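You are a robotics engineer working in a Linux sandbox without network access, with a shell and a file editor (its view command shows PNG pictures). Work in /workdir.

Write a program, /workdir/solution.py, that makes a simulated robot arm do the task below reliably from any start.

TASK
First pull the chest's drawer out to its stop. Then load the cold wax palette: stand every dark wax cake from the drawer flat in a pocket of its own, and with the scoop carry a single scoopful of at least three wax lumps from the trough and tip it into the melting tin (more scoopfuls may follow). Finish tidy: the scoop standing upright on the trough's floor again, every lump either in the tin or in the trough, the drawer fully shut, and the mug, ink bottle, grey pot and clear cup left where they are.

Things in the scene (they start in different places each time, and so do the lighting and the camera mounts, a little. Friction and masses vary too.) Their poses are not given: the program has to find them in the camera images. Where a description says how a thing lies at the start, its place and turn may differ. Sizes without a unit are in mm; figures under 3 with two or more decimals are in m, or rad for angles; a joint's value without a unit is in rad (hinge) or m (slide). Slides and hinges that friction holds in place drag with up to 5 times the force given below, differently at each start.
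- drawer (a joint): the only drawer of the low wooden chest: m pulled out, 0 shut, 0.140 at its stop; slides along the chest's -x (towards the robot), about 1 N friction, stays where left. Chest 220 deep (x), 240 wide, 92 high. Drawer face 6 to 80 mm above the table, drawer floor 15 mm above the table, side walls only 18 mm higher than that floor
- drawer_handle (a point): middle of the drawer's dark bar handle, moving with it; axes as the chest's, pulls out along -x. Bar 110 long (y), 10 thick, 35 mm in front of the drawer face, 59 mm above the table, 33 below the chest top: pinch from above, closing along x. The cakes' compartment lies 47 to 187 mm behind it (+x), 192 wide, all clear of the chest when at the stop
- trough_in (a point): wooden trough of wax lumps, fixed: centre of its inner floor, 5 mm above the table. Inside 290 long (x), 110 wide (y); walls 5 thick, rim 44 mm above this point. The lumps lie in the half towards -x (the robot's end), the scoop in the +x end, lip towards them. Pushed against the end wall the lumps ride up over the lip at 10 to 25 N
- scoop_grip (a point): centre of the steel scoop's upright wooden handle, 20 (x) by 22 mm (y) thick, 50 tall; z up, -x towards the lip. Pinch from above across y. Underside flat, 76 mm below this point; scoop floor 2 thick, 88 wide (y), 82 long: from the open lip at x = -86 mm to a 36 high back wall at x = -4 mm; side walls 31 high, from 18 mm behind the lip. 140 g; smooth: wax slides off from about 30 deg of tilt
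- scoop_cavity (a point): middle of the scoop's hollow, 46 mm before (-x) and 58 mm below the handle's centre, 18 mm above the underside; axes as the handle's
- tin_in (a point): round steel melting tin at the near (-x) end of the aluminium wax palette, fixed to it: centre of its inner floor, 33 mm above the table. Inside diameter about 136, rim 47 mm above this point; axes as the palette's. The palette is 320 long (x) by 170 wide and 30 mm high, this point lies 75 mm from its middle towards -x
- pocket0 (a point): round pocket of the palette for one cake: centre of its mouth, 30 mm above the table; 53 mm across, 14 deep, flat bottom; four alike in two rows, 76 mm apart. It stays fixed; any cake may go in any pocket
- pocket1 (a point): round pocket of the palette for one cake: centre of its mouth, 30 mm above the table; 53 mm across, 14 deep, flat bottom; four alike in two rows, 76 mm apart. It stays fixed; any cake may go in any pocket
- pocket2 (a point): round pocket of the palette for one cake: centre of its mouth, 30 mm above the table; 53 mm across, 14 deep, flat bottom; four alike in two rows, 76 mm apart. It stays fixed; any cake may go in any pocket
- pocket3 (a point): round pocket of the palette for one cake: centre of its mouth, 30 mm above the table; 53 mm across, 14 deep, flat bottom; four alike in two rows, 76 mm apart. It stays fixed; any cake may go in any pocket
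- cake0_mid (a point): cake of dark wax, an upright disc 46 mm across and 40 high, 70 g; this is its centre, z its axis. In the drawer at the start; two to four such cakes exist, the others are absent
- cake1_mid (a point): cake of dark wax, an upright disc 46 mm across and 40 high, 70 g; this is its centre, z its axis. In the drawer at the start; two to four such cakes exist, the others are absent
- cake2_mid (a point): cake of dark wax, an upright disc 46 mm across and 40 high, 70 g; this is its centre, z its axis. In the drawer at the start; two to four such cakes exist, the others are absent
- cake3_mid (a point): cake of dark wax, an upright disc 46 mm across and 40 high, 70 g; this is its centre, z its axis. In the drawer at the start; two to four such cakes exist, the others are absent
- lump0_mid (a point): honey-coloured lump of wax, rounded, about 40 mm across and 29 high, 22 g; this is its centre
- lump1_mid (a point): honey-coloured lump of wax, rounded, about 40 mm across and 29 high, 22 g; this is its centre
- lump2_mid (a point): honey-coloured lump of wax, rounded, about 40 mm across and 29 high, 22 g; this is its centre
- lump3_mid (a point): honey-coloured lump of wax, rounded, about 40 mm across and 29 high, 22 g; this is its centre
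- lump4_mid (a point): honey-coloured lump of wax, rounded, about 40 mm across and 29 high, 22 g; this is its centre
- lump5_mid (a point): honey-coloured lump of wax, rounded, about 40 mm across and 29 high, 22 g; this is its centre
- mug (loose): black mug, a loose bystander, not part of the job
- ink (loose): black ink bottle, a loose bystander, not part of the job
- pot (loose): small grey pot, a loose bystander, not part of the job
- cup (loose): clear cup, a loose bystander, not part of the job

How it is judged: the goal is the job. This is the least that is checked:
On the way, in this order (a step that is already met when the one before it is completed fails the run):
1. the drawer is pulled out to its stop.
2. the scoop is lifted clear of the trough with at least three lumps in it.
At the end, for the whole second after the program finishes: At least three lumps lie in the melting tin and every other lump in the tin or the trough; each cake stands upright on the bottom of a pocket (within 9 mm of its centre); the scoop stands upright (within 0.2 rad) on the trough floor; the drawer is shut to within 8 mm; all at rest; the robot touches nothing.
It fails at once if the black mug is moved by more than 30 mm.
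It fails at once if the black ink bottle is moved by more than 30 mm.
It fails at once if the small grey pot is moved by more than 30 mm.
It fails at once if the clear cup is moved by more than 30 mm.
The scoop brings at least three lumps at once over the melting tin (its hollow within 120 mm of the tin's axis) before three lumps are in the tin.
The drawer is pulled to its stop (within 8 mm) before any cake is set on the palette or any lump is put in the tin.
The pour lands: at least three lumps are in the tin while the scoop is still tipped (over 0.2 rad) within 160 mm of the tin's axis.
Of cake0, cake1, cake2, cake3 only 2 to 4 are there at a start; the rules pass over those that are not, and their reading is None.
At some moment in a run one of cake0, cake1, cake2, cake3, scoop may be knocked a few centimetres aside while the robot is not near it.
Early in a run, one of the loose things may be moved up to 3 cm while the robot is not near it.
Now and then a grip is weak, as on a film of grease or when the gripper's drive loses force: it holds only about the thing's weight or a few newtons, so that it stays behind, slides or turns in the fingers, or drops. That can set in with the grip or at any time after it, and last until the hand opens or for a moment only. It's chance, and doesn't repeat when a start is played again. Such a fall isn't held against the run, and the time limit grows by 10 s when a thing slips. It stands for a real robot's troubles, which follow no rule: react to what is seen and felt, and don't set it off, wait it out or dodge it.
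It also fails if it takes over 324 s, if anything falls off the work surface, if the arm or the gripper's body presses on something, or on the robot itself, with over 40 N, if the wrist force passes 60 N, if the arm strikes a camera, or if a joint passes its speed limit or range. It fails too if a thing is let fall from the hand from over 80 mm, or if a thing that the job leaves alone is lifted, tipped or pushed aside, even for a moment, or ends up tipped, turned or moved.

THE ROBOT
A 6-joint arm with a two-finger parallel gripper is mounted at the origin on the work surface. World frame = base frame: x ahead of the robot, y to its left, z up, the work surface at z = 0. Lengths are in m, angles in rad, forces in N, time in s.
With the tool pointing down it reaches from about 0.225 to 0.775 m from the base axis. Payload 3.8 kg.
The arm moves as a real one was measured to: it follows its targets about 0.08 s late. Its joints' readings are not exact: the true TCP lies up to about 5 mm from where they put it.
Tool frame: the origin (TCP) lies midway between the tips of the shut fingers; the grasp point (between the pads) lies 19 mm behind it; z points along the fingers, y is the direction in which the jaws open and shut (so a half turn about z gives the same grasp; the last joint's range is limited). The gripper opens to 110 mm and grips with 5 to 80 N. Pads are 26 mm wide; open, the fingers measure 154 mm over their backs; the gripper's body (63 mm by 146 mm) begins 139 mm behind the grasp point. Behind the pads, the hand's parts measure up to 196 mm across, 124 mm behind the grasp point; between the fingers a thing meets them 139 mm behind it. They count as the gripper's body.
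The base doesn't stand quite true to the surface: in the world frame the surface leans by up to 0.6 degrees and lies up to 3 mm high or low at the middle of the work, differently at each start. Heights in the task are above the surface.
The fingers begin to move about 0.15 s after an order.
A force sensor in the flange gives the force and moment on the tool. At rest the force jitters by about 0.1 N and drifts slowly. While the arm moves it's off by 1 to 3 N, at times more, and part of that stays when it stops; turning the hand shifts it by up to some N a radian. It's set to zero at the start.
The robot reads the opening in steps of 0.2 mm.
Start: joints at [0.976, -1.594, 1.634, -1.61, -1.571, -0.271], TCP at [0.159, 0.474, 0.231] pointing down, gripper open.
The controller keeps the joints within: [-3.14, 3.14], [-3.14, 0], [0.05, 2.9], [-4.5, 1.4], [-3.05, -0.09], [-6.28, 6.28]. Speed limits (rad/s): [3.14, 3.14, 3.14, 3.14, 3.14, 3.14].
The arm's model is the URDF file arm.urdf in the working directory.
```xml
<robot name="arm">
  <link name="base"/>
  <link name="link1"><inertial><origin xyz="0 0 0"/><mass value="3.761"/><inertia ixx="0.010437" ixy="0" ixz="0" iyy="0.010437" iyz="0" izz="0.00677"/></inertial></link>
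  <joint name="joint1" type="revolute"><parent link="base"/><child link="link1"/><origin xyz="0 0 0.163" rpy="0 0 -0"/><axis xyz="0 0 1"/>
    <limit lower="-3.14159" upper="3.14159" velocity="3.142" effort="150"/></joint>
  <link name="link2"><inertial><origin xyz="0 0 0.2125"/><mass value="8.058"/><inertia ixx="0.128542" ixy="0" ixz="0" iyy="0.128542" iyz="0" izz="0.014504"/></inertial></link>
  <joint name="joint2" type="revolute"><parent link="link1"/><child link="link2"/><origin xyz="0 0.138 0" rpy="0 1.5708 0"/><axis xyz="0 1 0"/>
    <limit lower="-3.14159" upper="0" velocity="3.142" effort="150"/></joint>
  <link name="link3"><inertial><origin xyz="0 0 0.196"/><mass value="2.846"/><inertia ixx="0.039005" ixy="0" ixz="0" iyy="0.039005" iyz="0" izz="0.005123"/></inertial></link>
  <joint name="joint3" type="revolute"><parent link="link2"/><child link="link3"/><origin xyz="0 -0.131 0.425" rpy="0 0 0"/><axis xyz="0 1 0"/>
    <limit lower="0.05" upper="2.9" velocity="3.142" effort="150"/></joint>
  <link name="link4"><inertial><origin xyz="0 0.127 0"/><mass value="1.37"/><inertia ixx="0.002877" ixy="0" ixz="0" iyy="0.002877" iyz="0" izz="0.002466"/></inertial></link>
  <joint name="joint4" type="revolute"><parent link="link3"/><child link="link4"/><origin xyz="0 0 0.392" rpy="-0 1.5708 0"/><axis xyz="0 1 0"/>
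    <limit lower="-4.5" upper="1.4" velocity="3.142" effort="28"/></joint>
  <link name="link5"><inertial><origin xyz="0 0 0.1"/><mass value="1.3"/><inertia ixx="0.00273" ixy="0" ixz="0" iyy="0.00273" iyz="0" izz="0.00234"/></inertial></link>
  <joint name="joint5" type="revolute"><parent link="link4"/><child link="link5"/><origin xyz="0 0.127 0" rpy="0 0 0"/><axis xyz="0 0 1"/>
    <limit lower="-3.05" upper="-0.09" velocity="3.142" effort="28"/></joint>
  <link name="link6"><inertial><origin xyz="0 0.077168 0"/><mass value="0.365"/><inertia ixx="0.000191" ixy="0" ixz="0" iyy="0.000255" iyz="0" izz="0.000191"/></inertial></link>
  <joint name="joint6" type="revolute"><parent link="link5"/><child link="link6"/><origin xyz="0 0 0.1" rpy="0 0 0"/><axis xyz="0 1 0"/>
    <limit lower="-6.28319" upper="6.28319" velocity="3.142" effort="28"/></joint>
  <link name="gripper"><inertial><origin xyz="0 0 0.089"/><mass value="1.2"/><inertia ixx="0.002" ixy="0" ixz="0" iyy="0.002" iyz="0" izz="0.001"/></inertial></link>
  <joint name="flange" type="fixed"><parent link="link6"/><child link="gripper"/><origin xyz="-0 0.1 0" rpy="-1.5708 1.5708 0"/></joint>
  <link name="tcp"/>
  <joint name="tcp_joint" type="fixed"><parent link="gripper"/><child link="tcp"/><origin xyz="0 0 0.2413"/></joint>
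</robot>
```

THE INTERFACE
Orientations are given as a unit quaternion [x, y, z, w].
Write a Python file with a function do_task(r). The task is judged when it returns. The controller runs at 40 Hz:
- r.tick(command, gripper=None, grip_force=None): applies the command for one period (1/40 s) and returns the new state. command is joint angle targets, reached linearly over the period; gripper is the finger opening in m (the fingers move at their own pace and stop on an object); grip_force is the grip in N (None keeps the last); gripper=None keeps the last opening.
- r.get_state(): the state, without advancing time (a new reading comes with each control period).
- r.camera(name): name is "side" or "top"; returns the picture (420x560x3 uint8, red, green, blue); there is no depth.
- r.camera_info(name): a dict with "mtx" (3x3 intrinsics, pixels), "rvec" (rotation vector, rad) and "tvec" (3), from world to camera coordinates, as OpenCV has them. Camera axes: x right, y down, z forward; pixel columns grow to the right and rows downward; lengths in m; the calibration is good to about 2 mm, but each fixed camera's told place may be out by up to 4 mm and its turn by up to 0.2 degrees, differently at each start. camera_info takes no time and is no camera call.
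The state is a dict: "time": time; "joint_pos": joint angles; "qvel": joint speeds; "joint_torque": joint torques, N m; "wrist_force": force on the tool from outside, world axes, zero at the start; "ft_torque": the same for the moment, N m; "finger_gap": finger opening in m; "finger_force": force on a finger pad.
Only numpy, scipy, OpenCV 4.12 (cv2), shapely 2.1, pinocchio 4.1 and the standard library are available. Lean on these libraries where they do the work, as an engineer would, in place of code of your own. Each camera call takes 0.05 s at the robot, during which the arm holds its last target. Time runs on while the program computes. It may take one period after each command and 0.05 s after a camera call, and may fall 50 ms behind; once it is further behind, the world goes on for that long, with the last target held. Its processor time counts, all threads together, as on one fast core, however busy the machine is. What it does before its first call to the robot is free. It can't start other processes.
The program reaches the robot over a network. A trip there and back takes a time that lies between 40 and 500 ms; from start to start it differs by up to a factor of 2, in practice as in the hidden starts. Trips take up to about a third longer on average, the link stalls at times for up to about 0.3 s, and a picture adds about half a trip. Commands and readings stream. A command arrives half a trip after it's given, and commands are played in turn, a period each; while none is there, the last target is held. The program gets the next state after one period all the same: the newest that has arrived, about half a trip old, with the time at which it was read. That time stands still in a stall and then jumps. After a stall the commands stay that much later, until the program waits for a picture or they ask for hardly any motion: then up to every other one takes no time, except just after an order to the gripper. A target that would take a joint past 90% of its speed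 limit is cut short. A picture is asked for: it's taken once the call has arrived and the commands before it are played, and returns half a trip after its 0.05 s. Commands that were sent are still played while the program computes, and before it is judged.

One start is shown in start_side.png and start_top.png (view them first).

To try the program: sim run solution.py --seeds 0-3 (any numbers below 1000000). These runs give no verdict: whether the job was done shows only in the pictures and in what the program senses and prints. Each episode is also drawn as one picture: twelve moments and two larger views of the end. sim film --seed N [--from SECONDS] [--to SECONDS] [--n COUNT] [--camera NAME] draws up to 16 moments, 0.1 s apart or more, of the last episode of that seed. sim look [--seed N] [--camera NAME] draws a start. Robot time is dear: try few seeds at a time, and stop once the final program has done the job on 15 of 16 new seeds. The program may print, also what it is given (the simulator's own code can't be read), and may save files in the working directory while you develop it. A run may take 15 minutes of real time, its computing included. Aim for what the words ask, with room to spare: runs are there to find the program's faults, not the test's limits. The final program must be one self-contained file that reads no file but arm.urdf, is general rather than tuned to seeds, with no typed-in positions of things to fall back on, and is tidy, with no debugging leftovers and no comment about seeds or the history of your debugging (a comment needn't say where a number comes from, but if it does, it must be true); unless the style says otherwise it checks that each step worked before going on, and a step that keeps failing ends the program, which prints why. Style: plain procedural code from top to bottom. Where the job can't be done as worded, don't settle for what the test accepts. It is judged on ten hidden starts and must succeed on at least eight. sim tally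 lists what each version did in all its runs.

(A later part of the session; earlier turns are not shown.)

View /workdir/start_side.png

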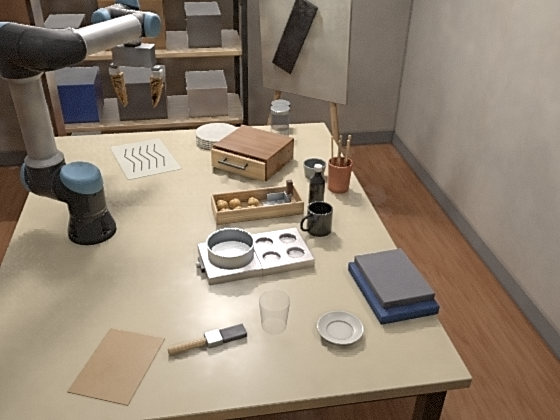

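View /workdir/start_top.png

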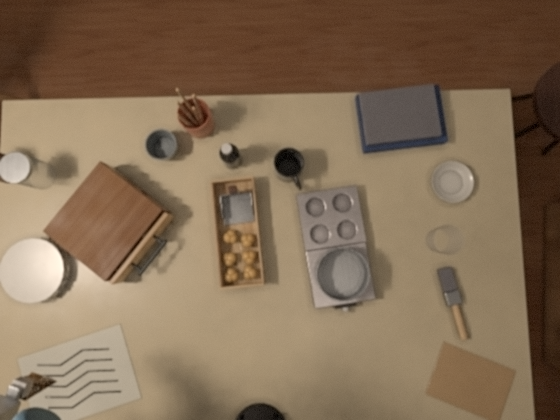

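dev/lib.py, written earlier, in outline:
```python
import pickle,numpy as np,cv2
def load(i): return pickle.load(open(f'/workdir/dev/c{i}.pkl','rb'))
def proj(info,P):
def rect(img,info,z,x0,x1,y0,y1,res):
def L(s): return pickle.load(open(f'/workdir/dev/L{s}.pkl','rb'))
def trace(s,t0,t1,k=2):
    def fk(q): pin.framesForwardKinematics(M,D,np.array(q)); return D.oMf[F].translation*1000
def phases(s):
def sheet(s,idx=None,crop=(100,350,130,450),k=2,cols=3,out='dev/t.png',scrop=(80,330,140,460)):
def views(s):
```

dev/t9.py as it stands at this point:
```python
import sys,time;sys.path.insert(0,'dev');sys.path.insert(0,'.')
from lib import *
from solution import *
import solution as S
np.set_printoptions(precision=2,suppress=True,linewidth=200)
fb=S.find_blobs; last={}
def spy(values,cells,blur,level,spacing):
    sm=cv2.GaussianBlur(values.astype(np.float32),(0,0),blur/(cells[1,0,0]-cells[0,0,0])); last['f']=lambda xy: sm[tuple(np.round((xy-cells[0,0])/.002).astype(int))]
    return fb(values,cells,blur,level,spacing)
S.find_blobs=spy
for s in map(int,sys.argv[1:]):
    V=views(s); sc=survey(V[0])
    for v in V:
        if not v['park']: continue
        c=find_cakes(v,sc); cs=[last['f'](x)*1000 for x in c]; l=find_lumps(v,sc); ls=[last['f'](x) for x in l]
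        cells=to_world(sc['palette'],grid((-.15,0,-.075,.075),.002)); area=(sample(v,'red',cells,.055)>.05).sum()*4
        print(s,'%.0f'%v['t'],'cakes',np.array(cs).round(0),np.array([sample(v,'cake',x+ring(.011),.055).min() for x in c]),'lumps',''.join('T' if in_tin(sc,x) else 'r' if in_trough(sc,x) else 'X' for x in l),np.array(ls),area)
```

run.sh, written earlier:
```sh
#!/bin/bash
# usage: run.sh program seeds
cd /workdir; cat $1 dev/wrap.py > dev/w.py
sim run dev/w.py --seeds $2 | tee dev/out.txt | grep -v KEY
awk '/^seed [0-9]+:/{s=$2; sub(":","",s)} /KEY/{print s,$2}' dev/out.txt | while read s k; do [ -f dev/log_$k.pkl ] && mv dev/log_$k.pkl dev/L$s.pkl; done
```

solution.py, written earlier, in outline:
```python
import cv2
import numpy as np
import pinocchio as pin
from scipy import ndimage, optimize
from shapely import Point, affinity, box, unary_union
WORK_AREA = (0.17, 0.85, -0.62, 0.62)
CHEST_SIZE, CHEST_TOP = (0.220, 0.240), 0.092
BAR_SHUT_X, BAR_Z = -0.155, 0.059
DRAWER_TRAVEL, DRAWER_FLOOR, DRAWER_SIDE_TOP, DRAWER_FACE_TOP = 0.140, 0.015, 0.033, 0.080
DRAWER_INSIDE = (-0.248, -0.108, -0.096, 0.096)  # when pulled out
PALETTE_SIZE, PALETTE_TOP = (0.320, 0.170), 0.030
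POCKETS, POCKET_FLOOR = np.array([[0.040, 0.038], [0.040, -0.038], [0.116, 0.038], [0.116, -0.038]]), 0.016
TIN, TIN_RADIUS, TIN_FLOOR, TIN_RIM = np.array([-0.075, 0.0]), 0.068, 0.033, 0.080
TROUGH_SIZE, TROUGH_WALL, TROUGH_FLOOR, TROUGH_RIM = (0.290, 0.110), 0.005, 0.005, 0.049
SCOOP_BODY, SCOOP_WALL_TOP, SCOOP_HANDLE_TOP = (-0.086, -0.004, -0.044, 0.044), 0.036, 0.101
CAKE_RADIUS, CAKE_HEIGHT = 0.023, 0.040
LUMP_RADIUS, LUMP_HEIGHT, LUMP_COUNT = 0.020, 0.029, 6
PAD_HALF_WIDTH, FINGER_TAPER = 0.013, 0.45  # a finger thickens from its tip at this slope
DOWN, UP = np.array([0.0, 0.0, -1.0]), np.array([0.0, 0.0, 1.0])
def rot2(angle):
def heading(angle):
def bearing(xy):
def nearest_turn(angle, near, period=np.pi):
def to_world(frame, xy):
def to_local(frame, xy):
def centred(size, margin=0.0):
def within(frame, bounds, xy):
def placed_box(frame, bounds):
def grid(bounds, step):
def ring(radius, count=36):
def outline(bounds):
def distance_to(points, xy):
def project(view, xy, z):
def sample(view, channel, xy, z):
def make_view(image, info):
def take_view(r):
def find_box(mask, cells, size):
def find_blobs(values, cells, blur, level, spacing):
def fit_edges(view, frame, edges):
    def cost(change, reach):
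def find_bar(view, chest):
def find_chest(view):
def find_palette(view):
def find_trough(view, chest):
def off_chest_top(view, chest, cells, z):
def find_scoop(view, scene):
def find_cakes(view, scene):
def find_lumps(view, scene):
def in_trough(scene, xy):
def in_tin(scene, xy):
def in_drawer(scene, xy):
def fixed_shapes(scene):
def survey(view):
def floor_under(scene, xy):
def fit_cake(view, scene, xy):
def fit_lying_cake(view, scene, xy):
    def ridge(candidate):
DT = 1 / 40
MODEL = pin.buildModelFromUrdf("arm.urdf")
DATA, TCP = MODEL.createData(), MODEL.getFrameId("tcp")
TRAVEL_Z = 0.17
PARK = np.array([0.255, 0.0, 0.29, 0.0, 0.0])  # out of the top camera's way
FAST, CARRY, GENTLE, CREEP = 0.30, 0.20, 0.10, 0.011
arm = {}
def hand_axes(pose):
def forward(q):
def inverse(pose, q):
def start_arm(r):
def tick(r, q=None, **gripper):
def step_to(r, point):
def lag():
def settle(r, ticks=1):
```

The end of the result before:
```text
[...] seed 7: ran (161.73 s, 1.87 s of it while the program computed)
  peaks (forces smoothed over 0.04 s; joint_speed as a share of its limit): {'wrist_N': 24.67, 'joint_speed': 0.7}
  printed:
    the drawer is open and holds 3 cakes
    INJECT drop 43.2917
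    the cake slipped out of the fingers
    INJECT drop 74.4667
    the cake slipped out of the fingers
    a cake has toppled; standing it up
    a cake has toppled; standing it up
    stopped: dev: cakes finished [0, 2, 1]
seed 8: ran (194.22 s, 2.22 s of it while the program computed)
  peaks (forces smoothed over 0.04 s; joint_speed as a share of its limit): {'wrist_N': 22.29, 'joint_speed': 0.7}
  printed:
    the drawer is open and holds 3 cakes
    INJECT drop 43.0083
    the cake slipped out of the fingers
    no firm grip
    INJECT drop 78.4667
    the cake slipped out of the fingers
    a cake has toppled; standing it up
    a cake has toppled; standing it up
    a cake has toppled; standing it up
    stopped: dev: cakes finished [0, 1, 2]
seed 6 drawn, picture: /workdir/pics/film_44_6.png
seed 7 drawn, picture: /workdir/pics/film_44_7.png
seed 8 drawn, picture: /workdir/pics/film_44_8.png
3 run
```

```bash
cd /workdir; python3 -c "
import sys;sys.path.insert(0,'dev')
from lib import *
sheet(8,crop=(170,350,100,420),k=1.5,cols=4,out='dev/s.png'); sheet(7,crop=(170,350,100,420),k=1.5,cols=4)
a,b=cv2.imread('dev/s.png'),cv2.imread('dev/t.png'); cv2.imwrite('dev/t.png',np.vstack([a,b]))"
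```

View /workdir/dev/t.png

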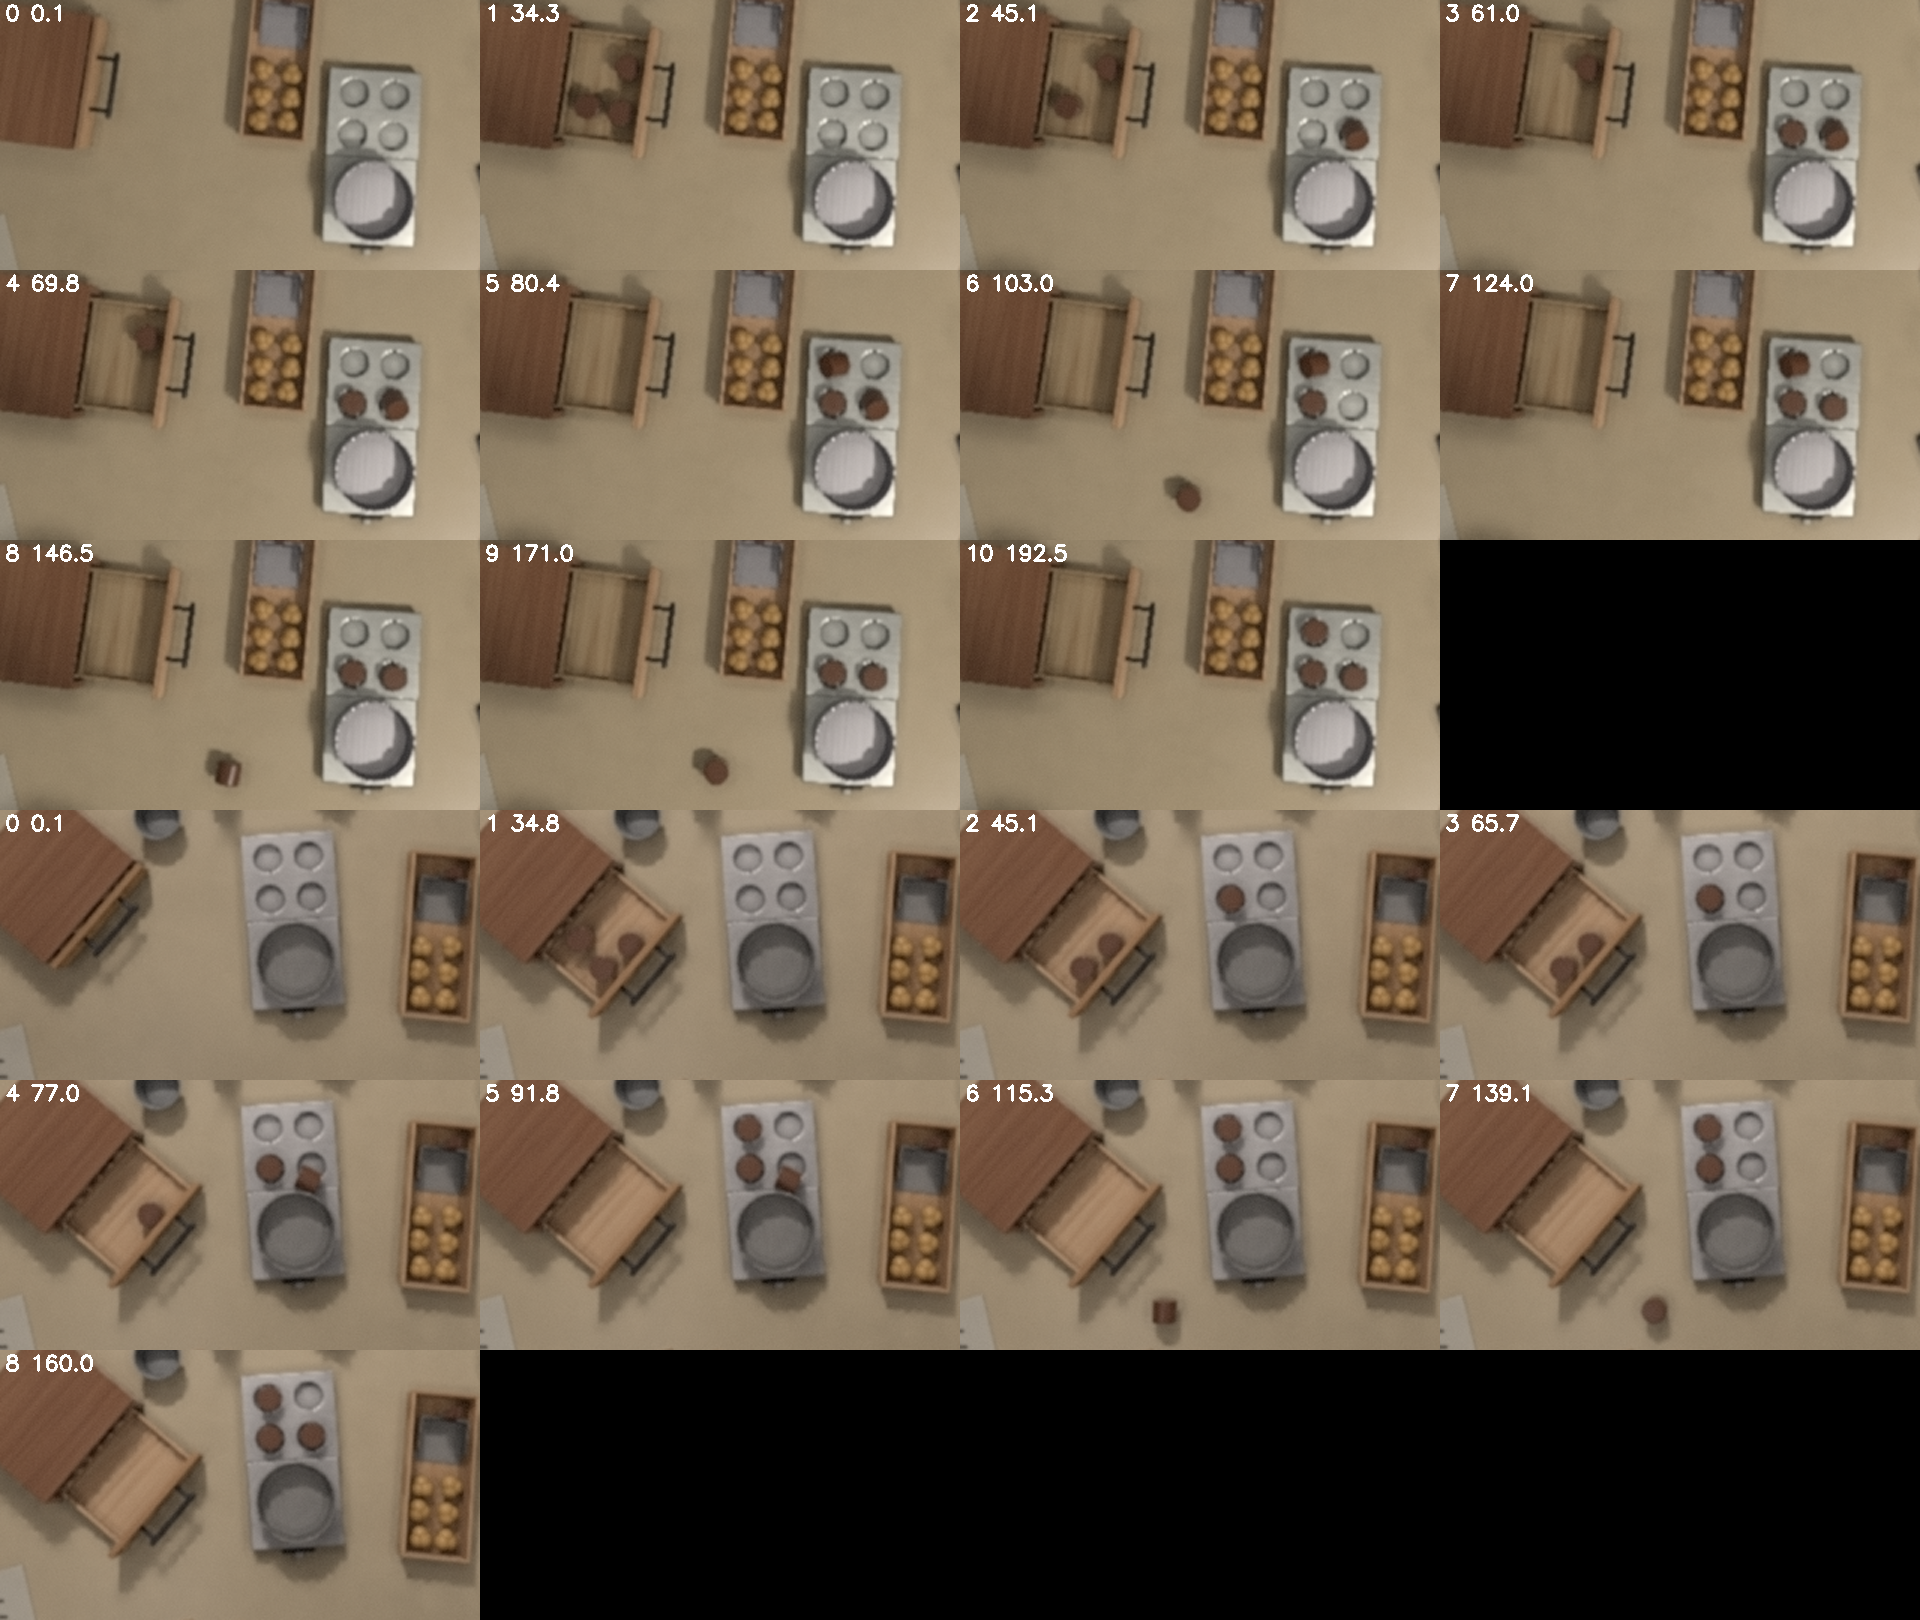

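```bash
cd /workdir; cat >> dev/lib.py <<'E'
def ends(seeds,out='dev/t.png',cols=4):
    o=[]
    for s in seeds:
        im=L(s)['ims'][-1][2]; a=cv2.resize(im[90:360,40:460],None,fx=1.2,fy=1.2,interpolation=cv2.INTER_CUBIC); cv2.putText(a,str(s),(5,20),0,0.7,(255,255,255),2); o.append(a)
    while len(o)%cols: o.append(o[0]*0)
    cv2.imwrite(out,np.vstack([np.hstack(o[i:i+cols]) for i in range(0,len(o),cols)])[...,::-1])
def seats(s):
    n=[];last=''
    for q,st,nm in L(s)['log']:
        k='feel' if 'feel<seat_cake' in nm else 'seat' if 'seat_cake' in nm else ''
        if k and not last: n.append(0)
        if k=='feel' and last!='feel': n[-1]+=1
        last=k
    return n
E
time dev/run.sh solution.py 30-37; python3 -c "
import sys;sys.path.insert(0,'dev')
from lib import *
ends(range(30,38)); print([seats(s) for s in range(30,38)])"
```

View /workdir/dev/t.png

```text
seed 30: ran (156.86 s, 2.15 s of it while the program computed)
  peaks (forces smoothed over 0.04 s; joint_speed as a share of its limit): {'wrist_N': 27.65, 'joint_speed': 0.56}
  printed:
    the drawer is open and holds 4 cakes
    4 lumps in the scoop
    4 lumps in the tin, 2 in the trough
    4 lumps in the tin, 2 in the trough
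    done: 4 cakes in pockets, the scoop in the trough, the drawer shut
seed 31: ran (157.37 s, 2.42 s of it while the program computed)
  peaks (forces smoothed over 0.04 s; joint_speed as a share of its limit): {'wrist_N': 32.61, 'joint_speed': 0.69}
  printed:
    the drawer is open and holds 4 cakes
    the lumps jam; easing off
    the lumps jam; easing off
    4 lumps in the scoop
    4 lumps in the tin, 6 in the trough
    4 lumps in the tin, 5 in the trough
    done: 4 cakes in pockets, the scoop in the trough, the drawer shut
seed 32: ran (37.51 s, 0.52 s of it while the program computed)
  peaks (forces smoothed over 0.04 s; joint_speed as a share of its limit): {'wrist_N': 26.52, 'joint_speed': 0.67}
  printed:
    the drawer is open and holds 1 cakes
    stopped: fewer than two cakes are to be seen in the drawer
seed 33: ran (169.15 s, 2.25 s of it while the program computed)
  peaks (forces smoothed over 0.04 s; joint_speed as a share of its limit): {'wrist_N': 34.39, 'joint_speed': 0.7}
  printed:
    the drawer is open and holds 4 cakes
    the lumps jam; easing off
    the lumps jam; easing off
    the lumps jam; easing off
    the lumps jam; easing off
    the lumps jam; easing off
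    4 lumps in the scoop
    4 lumps in the tin, 2 in the trough
    4 lumps in the tin, 2 in the trough
    done: 4 cakes in pockets, the scoop in the trough, the drawer shut
seed 34: ran (164.14 s, 2.38 s of it while the program computed)
  peaks (forces smoothed over 0.04 s; joint_speed as a share of its limit): {'wrist_N': 32.22, 'joint_speed': 0.62}
  printed:
    the drawer is open and holds 4 cakes
    the lumps jam; easing off
    the lumps jam; easing off
    4 lumps in the scoop
    4 lumps in the tin, 2 in the trough
    4 lumps in the tin, 2 in the trough
    done: 4 cakes in pockets, the scoop in the trough, the drawer shut
seed 35: ran (167.32 s, 2.09 s of it while the program computed)
  peaks (forces smoothed over 0.04 s; joint_speed as a share of its limit): {'wrist_N': 27.25, 'joint_speed': 0.65}
  printed:
    the drawer is open and holds 4 cakes
    3 lumps in the scoop
    3 lumps in the tin, 3 in the trough
    3 lumps in the tin, 3 in the trough
    done: 4 cakes in pockets, the scoop in the trough, the drawer shut
seed 36: ran (128.01 s, 1.57 s of it while the program computed)
  peaks (forces smoothed over 0.04 s; joint_speed as a share of its limit): {'wrist_N': 38.22, 'joint_speed': 0.68}
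  printed:
    the drawer is open and holds 2 cakes
    the lumps jam; easing off
    the lumps jam; easing off
    4 lumps in the scoop
    4 lumps in the tin, 2 in the trough
    4 lumps in the tin, 2 in the trough
    done: 2 cakes in pockets, the scoop in the trough, the drawer shut
seed 37: ran (162.91 s, 2.58 s of it while the program computed)
  peaks (forces smoothed over 0.04 s; joint_speed as a share of its limit): {'wrist_N': 31.44, 'joint_speed': 0.69}
  printed:
    the drawer is open and holds 4 cakes
    no firm grip
    the lumps jam; easing off
    4 lumps in the scoop
    4 lumps in the tin, 2 in the trough
    4 lumps in the tin, 2 in the trough
    done: 4 cakes in pockets, the scoop in the trough, the drawer shut
seed 30 drawn, picture: /workdir/pics/film_52_30.png
seed 31 drawn, picture: /workdir/pics/film_52_31.png
seed 32 drawn, picture: /workdir/pics/film_52_32.png
seed 33 drawn, picture: /workdir/pics/film_52_33.png
seed 34 drawn, picture: /workdir/pics/film_52_34.png
seed 35 drawn, picture: /workdir/pics/film_52_35.png
seed 36 drawn, picture: /workdir/pics/film_52_36.png
seed 37 drawn, picture: /workdir/pics/film_52_37.png
8 run
[[1, 1, 1, 1], [1, 1, 1, 1], [], [1, 1, 1, 1], [1, 1, 1, 1], [1, 1, 3, 3], [1, 1], [1, 1, 1, 1]]

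real	4m10.506s
user	0m0.041s
sys	0m0.018s
```

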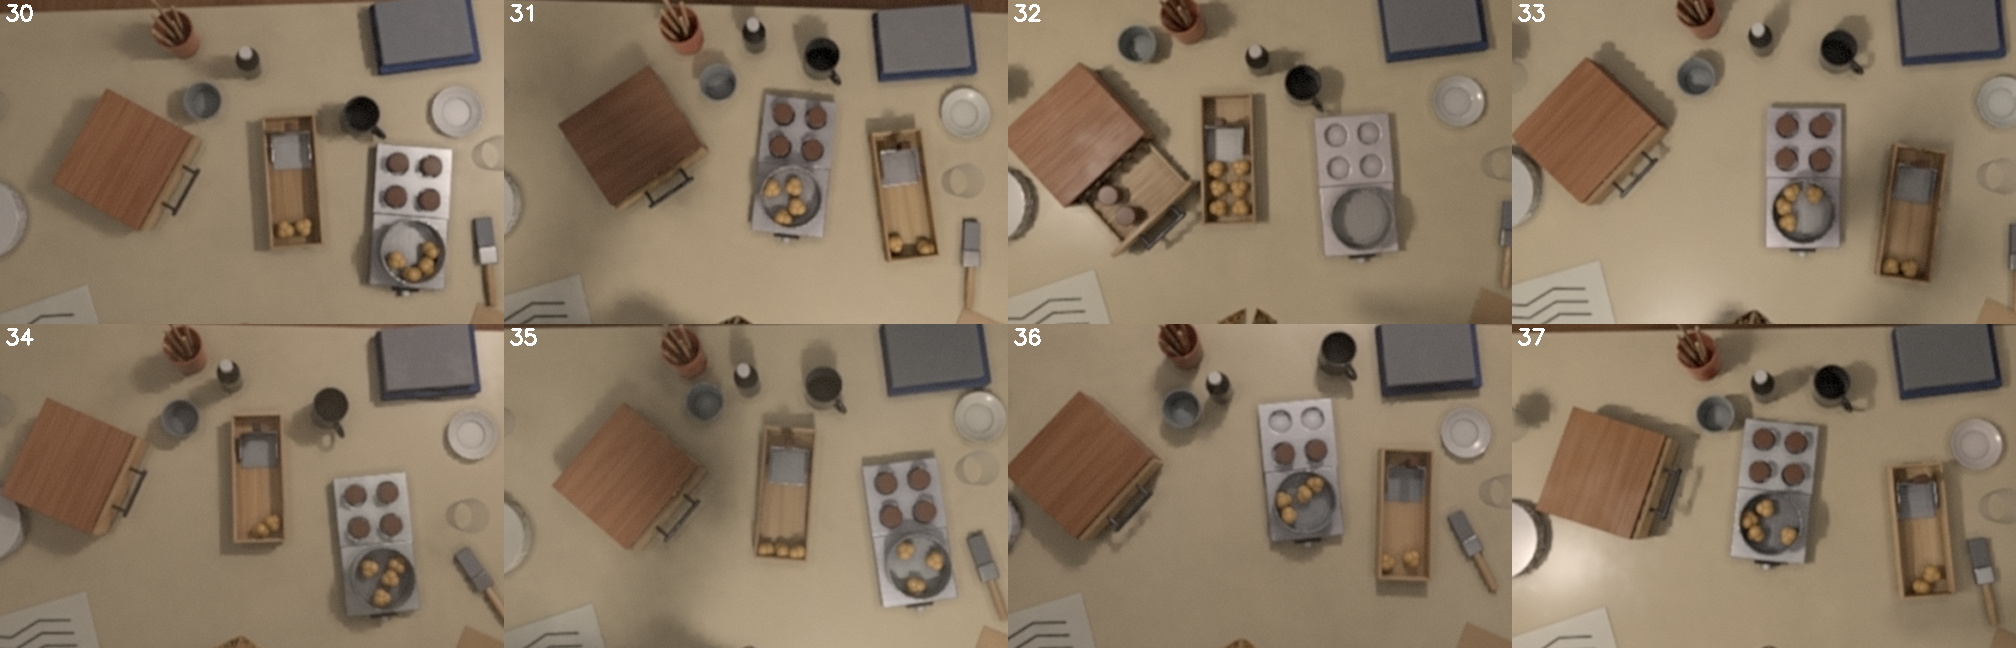

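```bash
cd /workdir; python3 dev/t9.py 31 32 | cut -c1-200; cat > dev/t8.py <<'E'
import sys,time;sys.path.insert(0,'dev');sys.path.insert(0,'.')
from lib import *
from solution import *
np.set_printoptions(precision=3,suppress=True,linewidth=200)
o=[]
for s in (32,30,31,33,35):
    V=views(s); sc=survey(V[0]); v=V[1]; f=sc['chest']; b=(-.265,-.095,-.1,.1)
    w=[v for v in V if not v['park']]; g=sc['trough']; bb=(-.16,.01,-.1,.1); b2=(-.16,.16,-.07,.07)
    row=[crop(v,f,b,.055,.0008),crop(v,f,b,.055,.0008,'cake',255/.2),crop(v,f,b,.055,.0008,'mauve',255/.2)]
    u=V[-1]; row+=[crop(u,g,b2,.03,.0015)[:213],crop(u,g,b2,.03,.0015,'lump',255)[:213]]
    bb=(-.14,.03,-.1,.1)
    row+=[crop(w[0],g,bb,.12,.0008),crop(w[0],g,bb,.12,.0008,'lump',255)] if w else [row[0]*0]*2
    o.append(np.hstack([a[:213] for a in row]))
cv2.imwrite('dev/t.png',np.vstack(o)[...,::-1])
for s in (31,33,34,36,37,35):
    V=views(s); sc=survey(V[0]); d=L(s); arm['touches']=d['touches']; out=[]; last=''; z=None
    for q,st,n in d['log']:
        if 'slide<fill_scoop' in last and 'slide<fill_scoop' not in n:
            p=forward(st['joint_pos'])[0]; p=2*p-to_arm(p[:2],p[2]); l=to_local(sc['trough'],p[:2]); out.append('gap %.0f y %.0f z %.1f F %s'%((l[0]-.086+.145)*1000,l[1]*1000,(p[2]-.059)*1000,(st['wrist_force']-z).round(0)))
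        if 'slide<fill_scoop' in n and z is None: z=st['wrist_force']
        last=n
    print(s,out)
E
python3 dev/t8.py
```

View /workdir/dev/t.png

```text
31 0 cakes [] [] lumps rrrrrr [0.99 0.99 0.98 0.97 0.96 0.93] 0
31 36 cakes [20. 20. 20. 19.] [0.16 0.16 0.16 0.15] lumps rrrrrr [1.04 1.03 1.03 1.02 1.01 0.98] 0
31 51 cakes [22. 20. 19. 20.] [0.17 0.16 0.16 0.16] lumps rrrrrr [1.04 1.04 1.03 1.03 1.02 0.98] 0
31 67 cakes [21. 21. 19. 20.] [0.17 0.17 0.16 0.16] lumps rrrrrr [1.05 1.04 1.04 1.03 1.02 0.98] 0
31 82 cakes [21. 22. 21. 20.] [0.17 0.17 0.17 0.16] lumps rrrrrr [1.05 1.05 1.04 1.03 1.02 0.99] 0
31 97 cakes [21. 22. 20. 21.] [0.18 0.17 0.17 0.17] lumps rrrrrr [1.04 1.04 1.04 1.03 1.02 0.99] 0
31 145 cakes [21. 20. 21. 22.] [0.17 0.17 0.17 0.17] lumps TTrTTrrrrr [1.02 1.   1.   0.99 0.95 0.89 0.39 0.38 0.38 0.36] 5428
31 155 cakes [21. 21. 22. 20.] [0.17 0.17 0.17 0.17] lumps TrTTTrrrr [1.01 0.98 0.98 0.97 0.93 0.86 0.39 0.37 0.37] 5400
32 0 cakes [] [] lumps rrrrrr [0.9  0.89 0.89 0.88 0.87 0.86] 0
32 36 cakes [16.] [0.1] lumps rrrrrrX [0.9  0.88 0.88 0.88 0.87 0.85 0.44] 0
31 ['gap 53 y 0 z 2.3 F [27.  7. 13.]', 'gap 53 y 3 z 2.7 F [30.  2. 13.]', 'gap 30 y -4 z 2.6 F [28.  3. 10.]']
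33 ['gap 32 y -1 z 2.7 F [31. -6. 14.]', 'gap 33 y 4 z 2.8 F [31. -3. 14.]', 'gap 31 y -4 z 3.0 F [31. -5. 14.]', 'gap 33 y 4 z 3.2 F [31. -3. 14.]', 'gap 31 y -4 z 3.3 F [31. -5. 13.]']
34 ['gap 50 y -0 z 3.1 F [25.  3. 11.]', 'gap 31 y 4 z 3.5 F [30.  3. 13.]', 'gap 26 y -4 z 1.0 F [ 4. -1.  3.]']
36 ['gap 48 y 0 z 2.6 F [32.  3. 14.]', 'gap 46 y 4 z 2.8 F [31.  0. 14.]', 'gap 26 y -4 z 0.7 F [ 3. -0.  2.]']
37 ['gap 29 y -1 z 2.1 F [22. -1. 11.]', 'gap 29 y 3 z 1.9 F [27.  1. 14.]']
35 ['gap 29 y -1 z 2.2 F [24. -1. 12.]']
```

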